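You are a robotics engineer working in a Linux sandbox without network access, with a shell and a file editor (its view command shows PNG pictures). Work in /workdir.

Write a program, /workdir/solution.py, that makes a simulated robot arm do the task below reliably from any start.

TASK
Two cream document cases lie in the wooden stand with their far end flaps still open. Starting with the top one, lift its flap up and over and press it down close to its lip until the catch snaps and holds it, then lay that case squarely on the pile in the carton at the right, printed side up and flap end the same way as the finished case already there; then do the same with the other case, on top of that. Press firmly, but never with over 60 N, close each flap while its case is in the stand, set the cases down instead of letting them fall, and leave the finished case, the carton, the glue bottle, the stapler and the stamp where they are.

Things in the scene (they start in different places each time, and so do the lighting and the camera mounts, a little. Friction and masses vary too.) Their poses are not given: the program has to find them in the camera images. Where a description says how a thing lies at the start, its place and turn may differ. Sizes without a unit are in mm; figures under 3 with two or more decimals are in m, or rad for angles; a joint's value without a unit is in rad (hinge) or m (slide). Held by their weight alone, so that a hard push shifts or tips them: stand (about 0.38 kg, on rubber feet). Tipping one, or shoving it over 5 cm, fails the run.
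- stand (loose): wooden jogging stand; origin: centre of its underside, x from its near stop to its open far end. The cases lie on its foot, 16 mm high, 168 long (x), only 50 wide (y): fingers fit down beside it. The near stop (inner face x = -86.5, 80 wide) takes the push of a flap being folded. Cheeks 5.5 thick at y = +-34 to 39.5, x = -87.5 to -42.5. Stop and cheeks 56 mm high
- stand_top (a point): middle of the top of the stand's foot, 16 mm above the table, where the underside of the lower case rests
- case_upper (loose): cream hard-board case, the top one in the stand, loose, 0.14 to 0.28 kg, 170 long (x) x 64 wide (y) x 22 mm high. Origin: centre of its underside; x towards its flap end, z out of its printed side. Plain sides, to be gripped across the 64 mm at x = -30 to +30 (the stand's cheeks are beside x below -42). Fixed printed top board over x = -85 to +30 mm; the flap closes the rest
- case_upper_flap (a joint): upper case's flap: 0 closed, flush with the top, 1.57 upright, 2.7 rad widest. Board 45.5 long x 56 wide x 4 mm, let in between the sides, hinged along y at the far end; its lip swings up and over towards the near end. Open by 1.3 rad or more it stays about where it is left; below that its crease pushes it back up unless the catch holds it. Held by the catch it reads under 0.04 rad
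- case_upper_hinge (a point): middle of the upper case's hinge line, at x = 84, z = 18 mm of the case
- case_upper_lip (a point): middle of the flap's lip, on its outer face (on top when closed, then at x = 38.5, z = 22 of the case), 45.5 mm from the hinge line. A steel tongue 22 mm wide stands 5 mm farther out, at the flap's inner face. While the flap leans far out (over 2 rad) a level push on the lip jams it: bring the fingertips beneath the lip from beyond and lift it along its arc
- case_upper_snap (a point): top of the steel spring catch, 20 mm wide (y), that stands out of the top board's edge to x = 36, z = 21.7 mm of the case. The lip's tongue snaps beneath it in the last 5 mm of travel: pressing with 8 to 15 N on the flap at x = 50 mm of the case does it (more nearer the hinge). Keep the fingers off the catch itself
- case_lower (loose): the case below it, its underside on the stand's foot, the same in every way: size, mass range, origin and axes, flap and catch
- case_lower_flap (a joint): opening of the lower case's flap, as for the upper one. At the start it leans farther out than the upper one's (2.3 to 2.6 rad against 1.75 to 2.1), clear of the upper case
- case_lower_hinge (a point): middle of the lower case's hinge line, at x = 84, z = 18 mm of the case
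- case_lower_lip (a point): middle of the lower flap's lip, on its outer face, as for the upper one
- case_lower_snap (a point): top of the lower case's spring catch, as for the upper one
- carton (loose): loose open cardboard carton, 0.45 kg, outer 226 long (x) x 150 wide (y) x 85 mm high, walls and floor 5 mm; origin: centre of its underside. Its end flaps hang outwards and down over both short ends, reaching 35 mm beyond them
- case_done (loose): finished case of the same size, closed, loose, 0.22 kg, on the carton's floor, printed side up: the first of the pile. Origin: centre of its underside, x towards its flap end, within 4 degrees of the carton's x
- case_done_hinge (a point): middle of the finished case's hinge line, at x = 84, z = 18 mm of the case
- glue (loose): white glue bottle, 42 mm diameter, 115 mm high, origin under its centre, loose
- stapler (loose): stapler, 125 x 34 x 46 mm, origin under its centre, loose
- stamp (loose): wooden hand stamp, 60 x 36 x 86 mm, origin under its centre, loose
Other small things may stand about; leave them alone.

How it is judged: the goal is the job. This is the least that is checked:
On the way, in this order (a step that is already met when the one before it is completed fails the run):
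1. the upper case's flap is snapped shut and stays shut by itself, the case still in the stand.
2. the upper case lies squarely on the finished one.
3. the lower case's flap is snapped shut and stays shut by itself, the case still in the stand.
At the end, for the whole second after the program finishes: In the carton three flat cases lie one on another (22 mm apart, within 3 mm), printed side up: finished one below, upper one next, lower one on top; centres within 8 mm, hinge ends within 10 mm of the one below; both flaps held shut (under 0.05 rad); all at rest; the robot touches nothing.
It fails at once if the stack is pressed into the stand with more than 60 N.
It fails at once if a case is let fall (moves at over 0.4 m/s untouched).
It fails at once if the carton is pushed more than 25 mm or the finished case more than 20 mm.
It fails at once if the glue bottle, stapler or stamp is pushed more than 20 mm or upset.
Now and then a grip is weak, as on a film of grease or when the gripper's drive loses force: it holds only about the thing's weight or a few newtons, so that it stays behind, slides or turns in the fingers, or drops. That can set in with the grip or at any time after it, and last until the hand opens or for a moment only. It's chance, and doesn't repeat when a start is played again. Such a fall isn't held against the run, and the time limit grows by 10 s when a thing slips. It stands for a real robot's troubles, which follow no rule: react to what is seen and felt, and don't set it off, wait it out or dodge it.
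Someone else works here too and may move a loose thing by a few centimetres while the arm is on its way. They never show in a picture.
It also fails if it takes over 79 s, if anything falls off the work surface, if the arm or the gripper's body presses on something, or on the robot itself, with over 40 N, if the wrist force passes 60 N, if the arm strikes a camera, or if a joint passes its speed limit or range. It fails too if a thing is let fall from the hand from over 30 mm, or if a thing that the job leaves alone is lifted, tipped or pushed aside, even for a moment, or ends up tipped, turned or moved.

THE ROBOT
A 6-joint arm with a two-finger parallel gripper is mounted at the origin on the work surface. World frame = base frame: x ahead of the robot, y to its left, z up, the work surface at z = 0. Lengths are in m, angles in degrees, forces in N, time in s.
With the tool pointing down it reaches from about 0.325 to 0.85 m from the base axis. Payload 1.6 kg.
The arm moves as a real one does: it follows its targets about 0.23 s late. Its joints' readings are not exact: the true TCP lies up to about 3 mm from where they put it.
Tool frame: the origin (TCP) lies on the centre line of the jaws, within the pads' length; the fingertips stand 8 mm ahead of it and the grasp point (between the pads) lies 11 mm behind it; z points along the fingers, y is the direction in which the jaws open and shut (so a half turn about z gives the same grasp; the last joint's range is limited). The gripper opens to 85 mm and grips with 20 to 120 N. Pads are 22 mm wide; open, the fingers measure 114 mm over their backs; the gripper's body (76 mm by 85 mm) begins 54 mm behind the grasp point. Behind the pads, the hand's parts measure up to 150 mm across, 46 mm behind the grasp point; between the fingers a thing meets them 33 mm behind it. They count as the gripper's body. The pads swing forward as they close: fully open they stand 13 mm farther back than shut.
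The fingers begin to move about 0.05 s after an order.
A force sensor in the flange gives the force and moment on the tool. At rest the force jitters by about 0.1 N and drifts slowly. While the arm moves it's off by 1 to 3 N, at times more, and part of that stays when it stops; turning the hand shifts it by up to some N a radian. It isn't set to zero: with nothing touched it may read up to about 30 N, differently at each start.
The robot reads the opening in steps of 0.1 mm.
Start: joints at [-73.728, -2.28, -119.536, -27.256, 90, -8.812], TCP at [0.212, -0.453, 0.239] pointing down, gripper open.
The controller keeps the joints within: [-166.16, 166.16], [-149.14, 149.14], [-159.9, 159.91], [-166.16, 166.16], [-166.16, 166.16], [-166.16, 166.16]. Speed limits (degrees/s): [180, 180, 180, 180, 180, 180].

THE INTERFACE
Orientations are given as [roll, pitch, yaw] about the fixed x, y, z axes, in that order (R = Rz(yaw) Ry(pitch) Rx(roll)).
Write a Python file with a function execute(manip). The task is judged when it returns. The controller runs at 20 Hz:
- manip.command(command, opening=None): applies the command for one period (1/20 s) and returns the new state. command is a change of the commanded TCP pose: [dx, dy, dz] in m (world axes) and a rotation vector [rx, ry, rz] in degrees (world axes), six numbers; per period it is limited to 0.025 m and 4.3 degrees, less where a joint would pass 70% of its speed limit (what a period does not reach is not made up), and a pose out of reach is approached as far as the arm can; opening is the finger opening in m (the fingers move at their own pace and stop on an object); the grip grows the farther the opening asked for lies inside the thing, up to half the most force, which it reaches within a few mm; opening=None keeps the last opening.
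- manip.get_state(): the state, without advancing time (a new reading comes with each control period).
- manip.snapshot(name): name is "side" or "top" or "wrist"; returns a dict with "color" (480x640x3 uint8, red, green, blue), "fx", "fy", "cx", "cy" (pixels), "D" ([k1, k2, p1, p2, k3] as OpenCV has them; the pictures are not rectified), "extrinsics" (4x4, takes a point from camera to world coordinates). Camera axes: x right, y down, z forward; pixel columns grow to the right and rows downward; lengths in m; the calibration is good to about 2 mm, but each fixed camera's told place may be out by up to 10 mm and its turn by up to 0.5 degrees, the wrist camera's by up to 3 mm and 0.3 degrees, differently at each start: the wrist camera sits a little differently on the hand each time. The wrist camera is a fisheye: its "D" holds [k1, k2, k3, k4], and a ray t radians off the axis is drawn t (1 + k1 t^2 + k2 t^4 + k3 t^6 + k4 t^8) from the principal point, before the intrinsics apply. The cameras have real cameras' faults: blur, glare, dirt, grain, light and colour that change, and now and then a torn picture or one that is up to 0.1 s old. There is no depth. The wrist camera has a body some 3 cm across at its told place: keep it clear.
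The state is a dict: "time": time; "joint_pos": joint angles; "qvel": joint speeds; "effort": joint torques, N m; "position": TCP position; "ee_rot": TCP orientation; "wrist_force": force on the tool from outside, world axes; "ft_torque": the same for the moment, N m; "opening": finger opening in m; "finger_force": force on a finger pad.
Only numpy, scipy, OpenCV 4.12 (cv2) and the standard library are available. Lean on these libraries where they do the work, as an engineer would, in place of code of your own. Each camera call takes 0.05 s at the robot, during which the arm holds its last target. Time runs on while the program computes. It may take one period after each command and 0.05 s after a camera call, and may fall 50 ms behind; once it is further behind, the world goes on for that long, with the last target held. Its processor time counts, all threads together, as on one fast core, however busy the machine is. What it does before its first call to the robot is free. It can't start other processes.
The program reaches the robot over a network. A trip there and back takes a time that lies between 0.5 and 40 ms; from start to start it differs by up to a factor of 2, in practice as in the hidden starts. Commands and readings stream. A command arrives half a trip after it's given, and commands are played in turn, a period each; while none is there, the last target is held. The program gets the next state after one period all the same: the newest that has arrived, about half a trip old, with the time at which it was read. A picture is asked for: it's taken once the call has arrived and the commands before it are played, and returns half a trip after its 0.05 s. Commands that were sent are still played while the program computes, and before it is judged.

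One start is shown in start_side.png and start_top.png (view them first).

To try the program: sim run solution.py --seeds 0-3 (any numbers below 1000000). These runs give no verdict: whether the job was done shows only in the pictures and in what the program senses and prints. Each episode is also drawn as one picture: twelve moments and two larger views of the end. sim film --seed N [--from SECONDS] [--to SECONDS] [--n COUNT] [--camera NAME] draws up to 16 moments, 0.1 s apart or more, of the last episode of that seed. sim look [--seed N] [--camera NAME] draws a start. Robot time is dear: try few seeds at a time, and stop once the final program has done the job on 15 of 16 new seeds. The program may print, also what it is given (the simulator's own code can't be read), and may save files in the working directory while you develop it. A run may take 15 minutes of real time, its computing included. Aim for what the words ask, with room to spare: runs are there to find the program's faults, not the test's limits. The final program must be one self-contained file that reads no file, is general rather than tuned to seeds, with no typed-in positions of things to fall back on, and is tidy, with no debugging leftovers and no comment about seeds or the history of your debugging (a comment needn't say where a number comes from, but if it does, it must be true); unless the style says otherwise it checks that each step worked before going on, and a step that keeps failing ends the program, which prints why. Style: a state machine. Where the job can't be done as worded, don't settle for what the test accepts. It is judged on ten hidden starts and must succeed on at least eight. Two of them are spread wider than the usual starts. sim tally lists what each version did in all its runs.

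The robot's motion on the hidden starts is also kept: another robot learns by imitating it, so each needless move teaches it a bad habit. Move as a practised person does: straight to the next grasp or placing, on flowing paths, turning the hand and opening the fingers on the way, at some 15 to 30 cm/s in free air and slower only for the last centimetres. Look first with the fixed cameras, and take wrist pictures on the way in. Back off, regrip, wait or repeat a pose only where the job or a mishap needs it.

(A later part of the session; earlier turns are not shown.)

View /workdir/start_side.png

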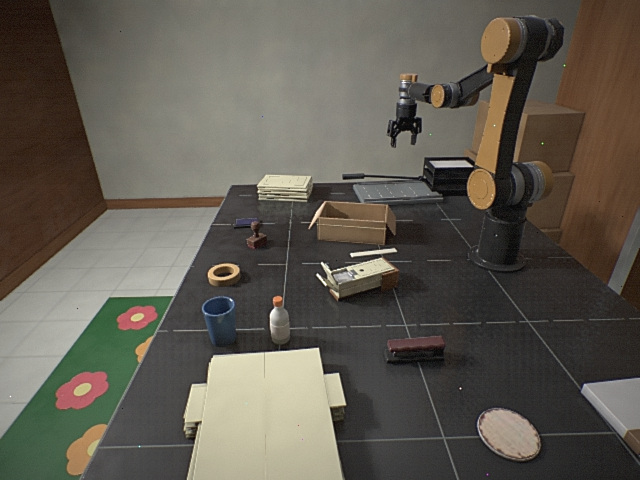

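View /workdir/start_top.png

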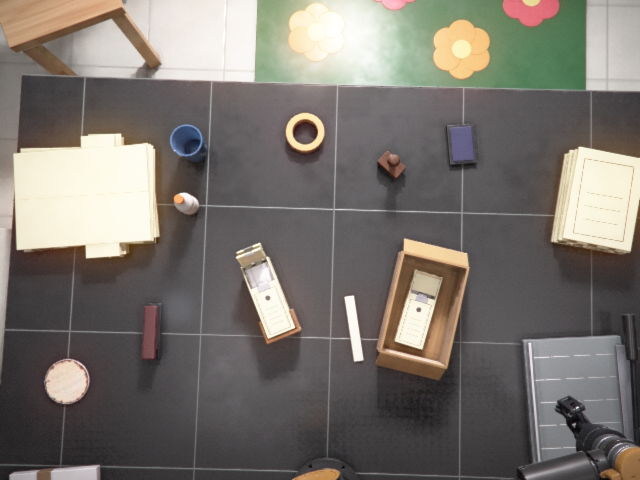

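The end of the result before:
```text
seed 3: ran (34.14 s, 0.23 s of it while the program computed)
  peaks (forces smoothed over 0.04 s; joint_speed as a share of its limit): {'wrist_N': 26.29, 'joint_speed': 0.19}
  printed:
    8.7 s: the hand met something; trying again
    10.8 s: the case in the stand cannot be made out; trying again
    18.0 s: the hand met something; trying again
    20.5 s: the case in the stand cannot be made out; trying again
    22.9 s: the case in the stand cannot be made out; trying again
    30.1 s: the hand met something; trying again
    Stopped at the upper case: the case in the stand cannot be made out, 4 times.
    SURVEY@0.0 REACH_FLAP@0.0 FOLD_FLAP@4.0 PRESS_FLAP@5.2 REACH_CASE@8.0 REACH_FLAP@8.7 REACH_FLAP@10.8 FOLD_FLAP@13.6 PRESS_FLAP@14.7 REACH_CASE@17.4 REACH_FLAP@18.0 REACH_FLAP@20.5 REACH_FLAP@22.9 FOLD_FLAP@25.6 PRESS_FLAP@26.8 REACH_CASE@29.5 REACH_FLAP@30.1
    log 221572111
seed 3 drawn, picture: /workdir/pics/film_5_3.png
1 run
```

```bash
cd /workdir; python3 dev/show.py 221572111 ev | head -40; python3 dev/show.py 221572111 3.0 9.2; python3 dev/show.py 221572111 pics $(seq 0 23)
```

View /workdir/pics/a.png

```text
1 0.17 SURVEY carton [ 569.1 -312.8   -0.     0.     0.    14.1] 0.93 0.17 hand [ 211.5 -451.5  237.6]
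1 0.17 SURVEY shut [ 573.9 -316.5    5.     0.     0.    17.2] 1.00 0.19 hand [ 211.5 -451.5  237.6]
1 0.17 SURVEY case [433.2  51.9  38.9   0.    0.   -3.6] 1.00 0.18 hand [ 211.5 -451.5  237.6]
2 2.82 REACH_FLAP case [430.3  60.1  42.    0.    0.   -3.2] 0.86 0.24 hand [415.9 -28.3 180.6]
3 3.16 REACH_FLAP case [429.8  60.   41.9  -0.    0.   -3.2] 0.83 0.19 hand [455.7  30.1 172.8]
4 3.50 REACH_FLAP case [429.   60.1  41.1  -0.    0.   -3.6] 0.88 0.23 hand [503.9  55.2 164.3]
5 8.80 REACH_FLAP case [432.1  56.   39.3  -0.    0.   -3.7] 0.42 0.48 hand [490.6  57.   63.9]
6 9.15 REACH_FLAP case [433.5  53.9  39.5  -0.    0.   -9.1] 0.52 0.36 hand [491.4  57.3  70.6]
7 9.49 REACH_FLAP case [432.   57.   36.9  -0.    0.   -8.7] 0.42 0.39 hand [491.4  57.8  72.8]
8 9.83 REACH_FLAP case [432.4  57.1  37.3  -0.    0.   -8.7] 0.42 0.40 hand [491.3  57.9  72.9]
9 10.18 REACH_FLAP case [432.2  57.1  37.2  -0.    0.   -8.7] 0.42 0.39 hand [491.4  57.9  72.9]
10 10.53 REACH_FLAP case [432.3  54.   36.8  -0.    0.   -6.5] 0.42 0.42 hand [491.3  57.9  72.9]
11 10.88 REACH_FLAP case [432.3  57.   37.3  -0.    0.   -8.7] 0.42 0.40 hand [491.4  57.9  72.9]
12 11.22 REACH_FLAP case [433.2  53.9  39.5  -0.    0.   -9.1] 0.58 0.35 hand [491.4  57.9  74.5]
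13 11.56 REACH_FLAP case [430.8  54.6  40.1  -0.    0.   -9.2] 0.78 0.37 hand [492.2  52.2  75.6]
14 12.35 REACH_FLAP case [477.6  47.1  39.5  -0.    0.   -9.1] 0.55 0.29 hand [491.5  38.9 131.8]
15 12.70 REACH_FLAP case [430.1  54.6  39.1  -0.    0.   -8.9] 0.86 0.21 hand [474.5  41.2 166.5]
16 13.05 REACH_FLAP case [429.9  54.8  40.9  -0.    0.   -9.1] 0.85 0.27 hand [503.3  37.7 162.4]
17 18.14 REACH_FLAP case [436.1  53.5  39.8  -0.    0.   -8.9] 0.84 0.28 hand [491.7  44.7  64. ]
18 18.48 REACH_FLAP case [434.2  54.4  39.   -0.    0.  -12.6] 0.40 0.51 hand [495.3  44.5  71.4]
19 18.82 REACH_FLAP case [435.8  53.6  39.5   0.    0.   -8.9] 0.48 0.34 hand [497.4  44.6  74.4]
20 19.18 REACH_FLAP case [435.8  53.6  39.5   0.    0.   -8.9] 0.48 0.33 hand [497.8  44.6  74.8]
21 19.52 REACH_FLAP case [435.8  53.6  39.5   0.    0.   -8.9] 0.48 0.33 hand [497.9  44.5  74.8]
22 19.87 REACH_FLAP case [435.8  53.6  39.5   0.    0.   -8.9] 0.48 0.33 hand [497.9  44.5  74.8]
23 20.21 REACH_FLAP case [435.8  53.6  39.5   0.    0.   -8.9] 0.48 0.33 hand [497.9  44.5  74.8]
24 20.55 REACH_FLAP case [435.8  53.6  39.5   0.    0.   -8.9] 0.48 0.34 hand [497.9  44.5  74.8]
25 20.90 REACH_FLAP case [435.9  53.6  39.6   0.    0.   -8.9] 0.48 0.34 hand [497.9  44.6  76.3]
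26 21.25 REACH_FLAP case [435.8  53.6  39.5   0.    0.   -8.9] 0.52 0.30 hand [497.9  44.5  76.9]
27 21.59 REACH_FLAP case [435.8  53.6  39.5   0.    0.   -8.9] 0.52 0.31 hand [497.9  44.6  76.9]
28 21.93 REACH_FLAP case [435.8  53.6  39.5   0.    0.   -8.9] 0.52 0.31 hand [497.9  44.5  76.9]
29 22.27 REACH_FLAP case [435.8  53.6  39.5   0.    0.   -8.9] 0.52 0.30 hand [497.9  44.6  76.8]
30 22.62 REACH_FLAP case [435.8  53.6  39.5   0.    0.   -8.9] 0.52 0.31 hand [497.9  44.6  76.9]
31 22.98 REACH_FLAP case [435.8  53.6  39.5   0.    0.   -8.9] 0.52 0.31 hand [497.9  44.6  76.8]
32 23.32 REACH_FLAP case [435.7  53.6  39.5   0.    0.   -8.9] 0.56 0.29 hand [498.   44.6  78.4]
33 23.66 REACH_FLAP case [433.3  54.   40.1   0.    0.   -8.9] 0.80 0.33 hand [497.8  44.6  79.7]
34 24.40 REACH_FLAP case [479.9  46.7  39.4   0.    0.   -8.8] 0.52 0.36 hand [495.3  44.3 127.8]
35 24.75 REACH_FLAP case [432.6  54.2  39.3   0.    0.   -8.9] 0.84 0.21 hand [478.4  47.8 165.6]
36 25.10 REACH_FLAP case [432.3  54.4  41.1   0.    0.   -9. ] 0.89 0.17 hand [500.5  45.1 163.4]
37 30.29 REACH_FLAP case [438.4  53.2  39.9   0.    0.   -8.9] 0.84 0.28 hand [494.3  44.4  64. ]
38 30.63 REACH_FLAP case [438.1  53.2  39.4   0.    0.   -8.9] 0.42 0.37 hand [497.8  44.1  71.4]
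3.02 REACH_FLAP cmd [472.7  47.1 169.8] pos [437.4   6.3 175.5] F [0. 0. 0.] o 55.0 ff 0.0
3.07 REACH_FLAP cmd [486.1  53.2 167.2] pos [443.6  14.6 174.6] F [-0.6 -0.7  1.2] o 55.0 ff 0.0
3.21 REACH_FLAP cmd [498.8  55.5 164.9] pos [463.2  37.4 171.7] F [0.4 0.1 0.4] o 55.0 ff 0.0
3.26 REACH_FLAP cmd [506.7  55.7 163.5] pos [469.4  42.8 170.6] F [1.1 1.  0.4] o 55.0 ff 0.0
3.31 REACH_FLAP cmd [516.1  55.2 161.8] pos [475.2  47.  169.4] F [0.1 0.2 0.8] o 55.0 ff 0.0
3.36 REACH_FLAP cmd [525.4  54.7 159.5] pos [481.7  50.3 168.3] F [-0.1 -0.2 -0.1] o 55.0 ff 0.0
3.41 REACH_FLAP cmd [539.9  53.8 152.6] pos [488.9  52.8 167.1] F [-0.2  0.9  0.5] o 55.0 ff 0.0
3.55 REACH_FLAP cmd [550.2  53.1 142.3] pos [512.9  55.7 162. ] F [-0.   2.3  0.9] o 55.0 ff 0.0
3.60 REACH_FLAP cmd [554.1  52.7 135.2] pos [520.3  55.8 159.5] F [-0.1  0.9  0.8] o 55.0 ff 0.0
3.65 REACH_FLAP cmd [556.8  52.5 127.8] pos [527.1  55.6 156.9] F [0.6 0.  1.5] o 54.5 ff 0.0
3.70 REACH_FLAP cmd [558.3  52.4 120.3] pos [533.6  55.7 153.2] F [0.9 1.  0.9] o 48.0 ff 0.0
3.75 REACH_FLAP cmd [559.   52.3 113. ] pos [539.4  55.6 148.3] F [0.3 1.2 1.1] o 40.6 ff 0.0
3.80 REACH_FLAP cmd [559.1  52.3 106.2] pos [544.4  55.3 142.5] F [1.2 1.7 0.6] o 33.1 ff 0.0
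3.85 REACH_FLAP cmd [559.1  52.3 100.9] pos [548.4  55.  136.1] F [0.2 0.3 0.6] o 25.5 ff 0.0
3.90 REACH_FLAP cmd [559.1  52.3  97.5] pos [551.4  54.6 129.4] F [1.  0.8 1. ] o 18.0 ff 0.0
3.95 REACH_FLAP cmd [559.1  52.3  96. ] pos [553.5  54.1 122.6] F [1.  1.1 0.8] o 10.4 ff 0.0
4.00 REACH_FLAP cmd [559.1  52.3  95.4] pos [555.   53.2 116.3] F [ 0.9 -0.   0.8] o 2.9 ff 0.0
4.05 FOLD_FLAP cmd [558.   52.3  95.8] pos [556.5  53.7 111.2] F [0.1 0.4 0.7] o 0.1 ff 0.0
4.10 FOLD_FLAP cmd [555.8  52.5  96.7] pos [557.7  53.6 107.3] F [0.6 0.6 0.7] o 0.0 ff 0.0
4.15 FOLD_FLAP cmd [552.2  52.7  98.1] pos [558.3  53.5 104.1] F [ 1.1  0.6 -0.1] o 0.0 ff 0.0
4.20 FOLD_FLAP cmd [548.4  52.9  99.4] pos [558.2  53.5 101.8] F [1.7 0.8 0.3] o 0.0 ff 0.0
4.25 FOLD_FLAP cmd [544.6  53.1 100.6] pos [557.4  53.4 100.3] F [0.9 0.8 0.3] o 0.0 ff 0.0
4.30 FOLD_FLAP cmd [540.7  53.4 101.6] pos [555.9  53.4  99.2] F [1.5 0.7 0.9] o 0.0 ff 0.0
4.35 FOLD_FLAP cmd [536.8  53.6 102.4] pos [553.2  53.4  98.3] F [ 0.5  0.1 -0.4] o 0.0 ff 0.0
4.40 FOLD_FLAP cmd [532.9  53.8 102.9] pos [550.5  53.5  98.5] F [1.1 0.5 0.6] o 0.0 ff 0.0
4.45 FOLD_FLAP cmd [528.9  54.1 103.2] pos [547.5  53.6  99.4] F [0.5 0.6 0.9] o 0.0 ff 0.0
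4.50 FOLD_FLAP cmd [524.9  54.3 103.3] pos [544.3  53.7 100.3] F [0.5 0.8 0.3] o 0.0 ff 0.0
4.55 FOLD_FLAP cmd [520.9  54.6 103.2] pos [540.9  53.8 101.3] F [1.6 1.3 0.8] o 0.0 ff 0.3
4.60 FOLD_FLAP cmd [517.   54.8 102.6] pos [537.3  54.  102.1] F [1.7 0.8 1.2] o 0.0 ff 0.4
4.65 FOLD_FLAP cmd [513.1  55.  101.6] pos [533.7  54.2 102.8] F [1.7 1.  1.6] o 0.0 ff 0.4
4.70 FOLD_FLAP cmd [509.4  55.3 100.2] pos [529.8  54.4 103.2] F [1.9 1.2 2.2] o 0.0 ff 0.4
4.75 FOLD_FLAP cmd [505.8  55.5  98.3] pos [525.9  54.6 103.1] F [2.  0.9 1.2] o 0.0 ff 0.4
4.80 FOLD_FLAP cmd [502.5  55.7  96.1] pos [522.   54.7 102.8] F [1.6 1.1 0.5] o 0.0 ff 0.4
4.85 FOLD_FLAP cmd [499.5  55.9  93.5] pos [518.2  54.9 102.2] F [1.3 1.5 0.7] o 0.0 ff 0.5
4.90 FOLD_FLAP cmd [496.7  56.   90.6] pos [514.4  55.1 101.1] F [0.8 1.2 1.4] o 0.0 ff 0.5
4.95 FOLD_FLAP cmd [494.3  56.2  87.4] pos [510.8  55.3  99.7] F [0.2 1.  1.9] o 0.0 ff 0.5
5.00 FOLD_FLAP cmd [492.4  56.3  83.9] pos [507.3  55.5  97.9] F [1.1 0.5 1.6] o 0.0 ff 0.6
5.05 FOLD_FLAP cmd [490.7  56.4  80.4] pos [504.   55.7  95.7] F [1.4 0.4 1.5] o 0.0 ff 0.6
5.10 FOLD_FLAP cmd [489.8  56.4  78.4] pos [501.3  55.9  93.9] F [ 0.8 -0.1  2.6] o 0.0 ff 0.6
5.15 FOLD_FLAP cmd [489.4  56.5  77.4] pos [498.8  56.1  91.6] F [0.9 0.6 2.7] o 0.0 ff 0.7
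5.20 PRESS_FLAP cmd [489.4  56.5  77.4] pos [496.4  56.3  88.6] F [0.1 0.5 2.6] o 0.0 ff 0.8
5.25 PRESS_FLAP cmd [489.4  56.5  77.4] pos [494.3  56.4  85.8] F [ 0.2 -0.   2.9] o 0.0 ff 0.8
5.30 PRESS_FLAP cmd [489.4  56.5  77.4] pos [492.6  56.6  83.3] F [-0.   0.6  2.2] o 0.0 ff 0.8
5.35 PRESS_FLAP cmd [489.4  56.5  77.4] pos [491.4  56.6  81.5] F [0.1 0.8 2.6] o -0.0 ff 0.8
5.40 PRESS_FLAP cmd [489.4  56.5  77.4] pos [490.7  56.7  80.2] F [-0.1  0.7  2.8] o -0.0 ff 0.8
5.45 PRESS_FLAP cmd [489.4  56.5  77.4] pos [490.2  56.7  79.4] F [0.3 0.6 2.8] o 0.0 ff 0.8
5.50 PRESS_FLAP cmd [489.4  56.5  77. ] pos [489.9  56.7  78.9] F [0.  0.5 2.1] o 0.0 ff 0.7
5.55 PRESS_FLAP cmd [489.4  56.5  76.5] pos [489.8  56.7  78.5] F [0.6 0.3 2.1] o -0.0 ff 0.7
5.60 PRESS_FLAP cmd [489.4  56.5  76.1] pos [489.6  56.8  78.2] F [0.2 0.3 2.4] o 0.0 ff 0.7
5.65 PRESS_FLAP cmd [489.4  56.5  75.8] pos [489.6  56.8  78. ] F [0.2 0.6 2.7] o 0.0 ff 0.8
5.70 PRESS_FLAP cmd [489.4  56.5  75.6] pos [489.5  56.8  77.6] F [-0.2  0.9  2.6] o -0.0 ff 0.8
5.75 PRESS_FLAP cmd [489.4  56.5  75.2] pos [489.4  56.8  77.2] F [0.2 0.8 2.8] o -0.0 ff 0.8
5.80 PRESS_FLAP cmd [489.4  56.5  74.8] pos [489.4  56.9  76.9] F [0.1 0.6 2.4] o -0.0 ff 0.8
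5.85 PRESS_FLAP cmd [489.4  56.5  74.5] pos [489.3  56.9  76.6] F [0.  0.8 2.4] o -0.0 ff 0.8
5.90 PRESS_FLAP cmd [489.4  56.5  74.2] pos [489.3  56.9  76.2] F [-0.5  0.9  2.5] o -0.0 ff 0.8
5.95 PRESS_FLAP cmd [489.4  56.5  73.8] pos [489.3  56.9  75.9] F [-0.   0.7  2.5] o -0.0 ff 0.8
6.00 PRESS_FLAP cmd [489.4  56.5  73.5] pos [489.3  57.   75.6] F [-0.7  0.9  2.3] o -0.0 ff 0.8
6.05 PRESS_FLAP cmd [489.4  56.5  73.2] pos [489.4  56.9  75.2] F [-0.4  0.9  2.7] o -0.0 ff 0.8
6.10 PRESS_FLAP cmd [489.4  56.5  72.8] pos [489.4  56.9  74.9] F [-0.2  0.8  2.5] o -0.0 ff 0.8
6.15 PRESS_FLAP cmd [489.4  56.5  72.5] pos [489.3  56.9  74.5] F [-0.4  1.1  2.3] o -0.0 ff 0.8
6.20 PRESS_FLAP cmd [489.4  56.5  72.1] pos [489.4  56.8  74.2] F [-0.2  0.8  2.8] o -0.0 ff 0.8
6.25 PRESS_FLAP cmd [489.4  56.5  71.8] pos [489.4  56.8  73.9] F [-0.6  0.8  2.8] o -0.0 ff 0.8
6.30 PRESS_FLAP cmd [489.4  56.5  71.5] pos [489.4  56.8  73.5] F [-0.3  0.7  2.8] o -0.0 ff 0.8
6.35 PRESS_FLAP cmd [489.4  56.5  71.1] pos [489.4  56.8  73.2] F [-0.3  1.4  2.2] o -0.0 ff 0.8
6.40 PRESS_FLAP cmd [489.4  56.5  70.8] pos [489.4  56.8  72.8] F [-0.   1.1  2.4] o -0.0 ff 0.8
6.45 PRESS_FLAP cmd [489.4  56.5  70.4] pos [489.4  56.8  72.5] F [-0.4  0.8  2.8] o -0.0 ff 0.8
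6.50 PRESS_FLAP cmd [489.4  56.5  70.1] pos [489.4  56.8  72.2] F [-0.4  1.1  2.6] o -0.0 ff 0.8
6.55 PRESS_FLAP cmd [489.4  56.5  69.8] pos [489.4  56.7  71.8] F [-0.4  0.9  2.4] o -0.0 ff 0.8
6.60 PRESS_FLAP cmd [489.4  56.5  69.4] pos [489.4  56.7  71.5] F [-0.4  1.1  3.1] o -0.0 ff 0.8
6.65 PRESS_FLAP cmd [489.4  56.5  69.1] pos [489.4  56.7  71.2] F [-0.7  1.2  4.2] o -0.0 ff 1.6
6.70 PRESS_FLAP cmd [489.4  56.5  68.8] pos [489.7  56.7  71.1] F [-1.2  1.1  6.1] o -0.0 ff 2.3
6.75 PRESS_FLAP cmd [489.4  56.5  68.7] pos [489.8  56.7  71. ] F [-1.   1.3  6.9] o -0.0 ff 2.8
6.80 PRESS_FLAP cmd [489.4  56.5  68.6] pos [489.9  56.7  70.8] F [-1.4  0.6  7.1] o -0.0 ff 3.0
6.85 PRESS_FLAP cmd [489.4  56.5  68.4] pos [490.   56.7  70.6] F [-1.7  0.9  7.3] o -0.0 ff 3.2
6.90 PRESS_FLAP cmd [489.4  56.5  68.2] pos [490.1  56.7  70.4] F [-1.5  0.8  7.5] o -0.0 ff 3.4
6.95 PRESS_FLAP cmd [489.4  56.5  68. ] pos [490.1  56.7  70.2] F [-1.9  1.1  7.9] o -0.0 ff 3.6
7.00 PRESS_FLAP cmd [489.4  56.5  67.8] pos [490.1  56.7  69.9] F [-1.   0.7  6.7] o -0.0 ff 2.8
7.05 PRESS_FLAP cmd [489.4  56.5  67.5] pos [490.   56.7  69.6] F [0.3 0.8 5.1] o -0.0 ff 2.1
7.10 PRESS_FLAP cmd [489.4  56.5  67.2] pos [489.8  56.7  69.2] F [1.4 0.8 2.8] o -0.0 ff 1.0
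7.15 PRESS_FLAP cmd [489.4  56.5  66.8] pos [489.6  56.7  68.7] F [1.5 0.7 0.8] o -0.0 ff 0.2
7.20 PRESS_FLAP cmd [489.4  56.5  66.3] pos [489.1  56.7  68. ] F [0.8 0.8 1.7] o 0.0 ff 0.7
7.25 PRESS_FLAP cmd [489.4  56.5  65.6] pos [489.2  56.7  67.8] F [0.2 0.6 2.3] o 0.0 ff 0.9
7.30 PRESS_FLAP cmd [489.4  56.5  65.4] pos [489.3  56.7  67.7] F [-0.5  0.8  4.3] o 0.0 ff 1.9
7.35 PRESS_FLAP cmd [489.4  56.5  65.3] pos [489.6  56.7  67.6] F [-1.5  0.8  6.6] o 0.0 ff 3.1
7.40 PRESS_FLAP cmd [489.4  56.5  65.1] pos [489.9  56.7  67.5] F [-1.8  0.8  8.8] o 0.0 ff 4.2
7.45 PRESS_FLAP cmd [489.4  56.5  64.9] pos [490.1  56.7  67.5] F [-2.3  1.  11. ] o 0.0 ff 5.2
7.50 PRESS_FLAP cmd [489.4  56.5  64.7] pos [490.3  56.7  67.4] F [-2.3  0.7 12.3] o 0.0 ff 5.9
7.55 PRESS_FLAP cmd [489.4  56.5  64.5] pos [490.5  56.7  67.4] F [-2.7  0.8 13.3] o 0.0 ff 6.6
7.60 PRESS_FLAP cmd [489.4  56.5  64.3] pos [490.7  56.7  67.3] F [-3.1  0.6 15.1] o 0.0 ff 7.2
7.65 PRESS_FLAP cmd [489.4  56.5  64.1] pos [490.8  56.7  67.3] F [-3.2  0.6 16.2] o 0.0 ff 7.8
7.70 PRESS_FLAP cmd [489.4  56.5  63.9] pos [491.   56.7  67.3] F [-3.5  0.7 17.3] o 0.0 ff 8.3
7.75 PRESS_FLAP cmd [489.4  56.5  63.7] pos [491.1  56.7  67.2] F [-3.6  0.9 18.2] o 0.0 ff 8.9
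7.80 PRESS_FLAP cmd [489.4  56.5  63.5] pos [491.3  56.6  67.2] F [-4.   0.5 19.2] o 0.0 ff 9.4
7.85 PRESS_FLAP cmd [489.4  56.5  63.3] pos [491.4  56.6  67.1] F [-4.2  0.8 20.5] o 0.0 ff 10.0
7.90 PRESS_FLAP cmd [489.4  56.5  63.1] pos [491.5  56.6  67.1] F [-5.3  1.  22.1] o 0.0 ff 10.7
7.95 PRESS_FLAP cmd [489.4  56.5  62.9] pos [491.6  56.6  67.1] F [-6.4  1.  23.6] o 0.0 ff 11.5
8.00 PRESS_FLAP cmd [489.4  56.5  67.1] pos [491.8  56.6  67. ] F [-7.4  1.2 25.3] o 0.0 ff 12.4
8.05 REACH_CASE cmd [489.4  56.5  68.2] pos [491.9  56.6  67. ] F [-7.3  1.  26.2] o 0.0 ff 12.8
8.10 REACH_CASE cmd [489.3  56.5  70.6] pos [491.9  56.6  67. ] F [-6.8  1.  24.9] o 0.4 ff 12.4
8.15 REACH_CASE cmd [488.4  56.5  74.8] pos [491.9  57.4  67.4] F [ 1.   4.9 18.5] o 7.0 ff 8.8
8.20 REACH_CASE cmd [485.6  56.7  78.6] pos [491.3  57.4  67.6] F [-0.   3.6 12.8] o 14.5 ff 6.4
8.25 REACH_CASE cmd [480.7  57.   80.5] pos [490.1  57.4  67.8] F [0.8 2.2 2. ] o 22.0 ff 0.9
8.30 REACH_CASE cmd [491.4  57.7  63. ] pos [488.6  57.2  68.7] F [0.2 1.  0.4] o 29.6 ff 0.0
8.35 REACH_CASE cmd [491.4  57.7  63. ] pos [487.4  56.9  71. ] F [0.7 0.6 0.6] o 37.0 ff 0.0
8.40 REACH_CASE cmd [491.4  57.7  63. ] pos [487.1  56.5  72.5] F [ 1.1 -0.5  1.9] o 44.5 ff 0.0
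8.45 REACH_CASE cmd [491.4  57.7  63. ] pos [487.3  57.   71.3] F [0.3 0.6 1.1] o 51.9 ff 0.0
8.50 REACH_CASE cmd [491.4  57.7  63. ] pos [487.4  57.   69. ] F [0.3 0.6 0.3] o 59.3 ff 0.0
8.55 REACH_CASE cmd [491.4  57.7  63. ] pos [487.9  57.   67. ] F [0.7 0.5 0. ] o 66.6 ff 0.0
8.60 REACH_CASE cmd [491.4  57.7  63. ] pos [488.7  57.1  65.7] F [0.7 1.  0.5] o 73.4 ff 0.0
8.65 REACH_CASE cmd [491.4  57.7  63. ] pos [489.4  57.1  64.8] F [0.7 1.  0.9] o 77.7 ff 0.0
8.70 REACH_FLAP cmd [491.4  57.7  65.9] pos [490.   57.1  64.3] F [0.3 0.8 0.5] o 78.0 ff 0.0
8.85 REACH_FLAP cmd [491.4  57.7  70.9] pos [491.   57.   64.1] F [0.2 0.7 0.6] o 78.0 ff 0.0
8.90 REACH_FLAP cmd [491.4  57.7  72.6] pos [491.2  57.1  64.3] F [0.3 0.9 0.1] o 77.4 ff 0.0
8.95 REACH_FLAP cmd [491.4  57.7  72.6] pos [491.   57.1  64.7] F [0.3 0.9 0.1] o 71.2 ff 0.0
9.00 REACH_FLAP cmd [491.4  57.7  72.6] pos [491.   57.   66.1] F [ 1.1  0.4 -0.1] o 64.1 ff 0.0
9.05 REACH_FLAP cmd [491.4  57.7  72.6] pos [491.3  57.   67.9] F [ 0.4  1.4 -0.3] o 56.8 ff 0.0
9.20 REACH_FLAP cmd [491.4  57.7  72.6] pos [491.5  57.4  71.4] F [ 0.3  0.6 -0.1] o 55.0 ff 0.0
```

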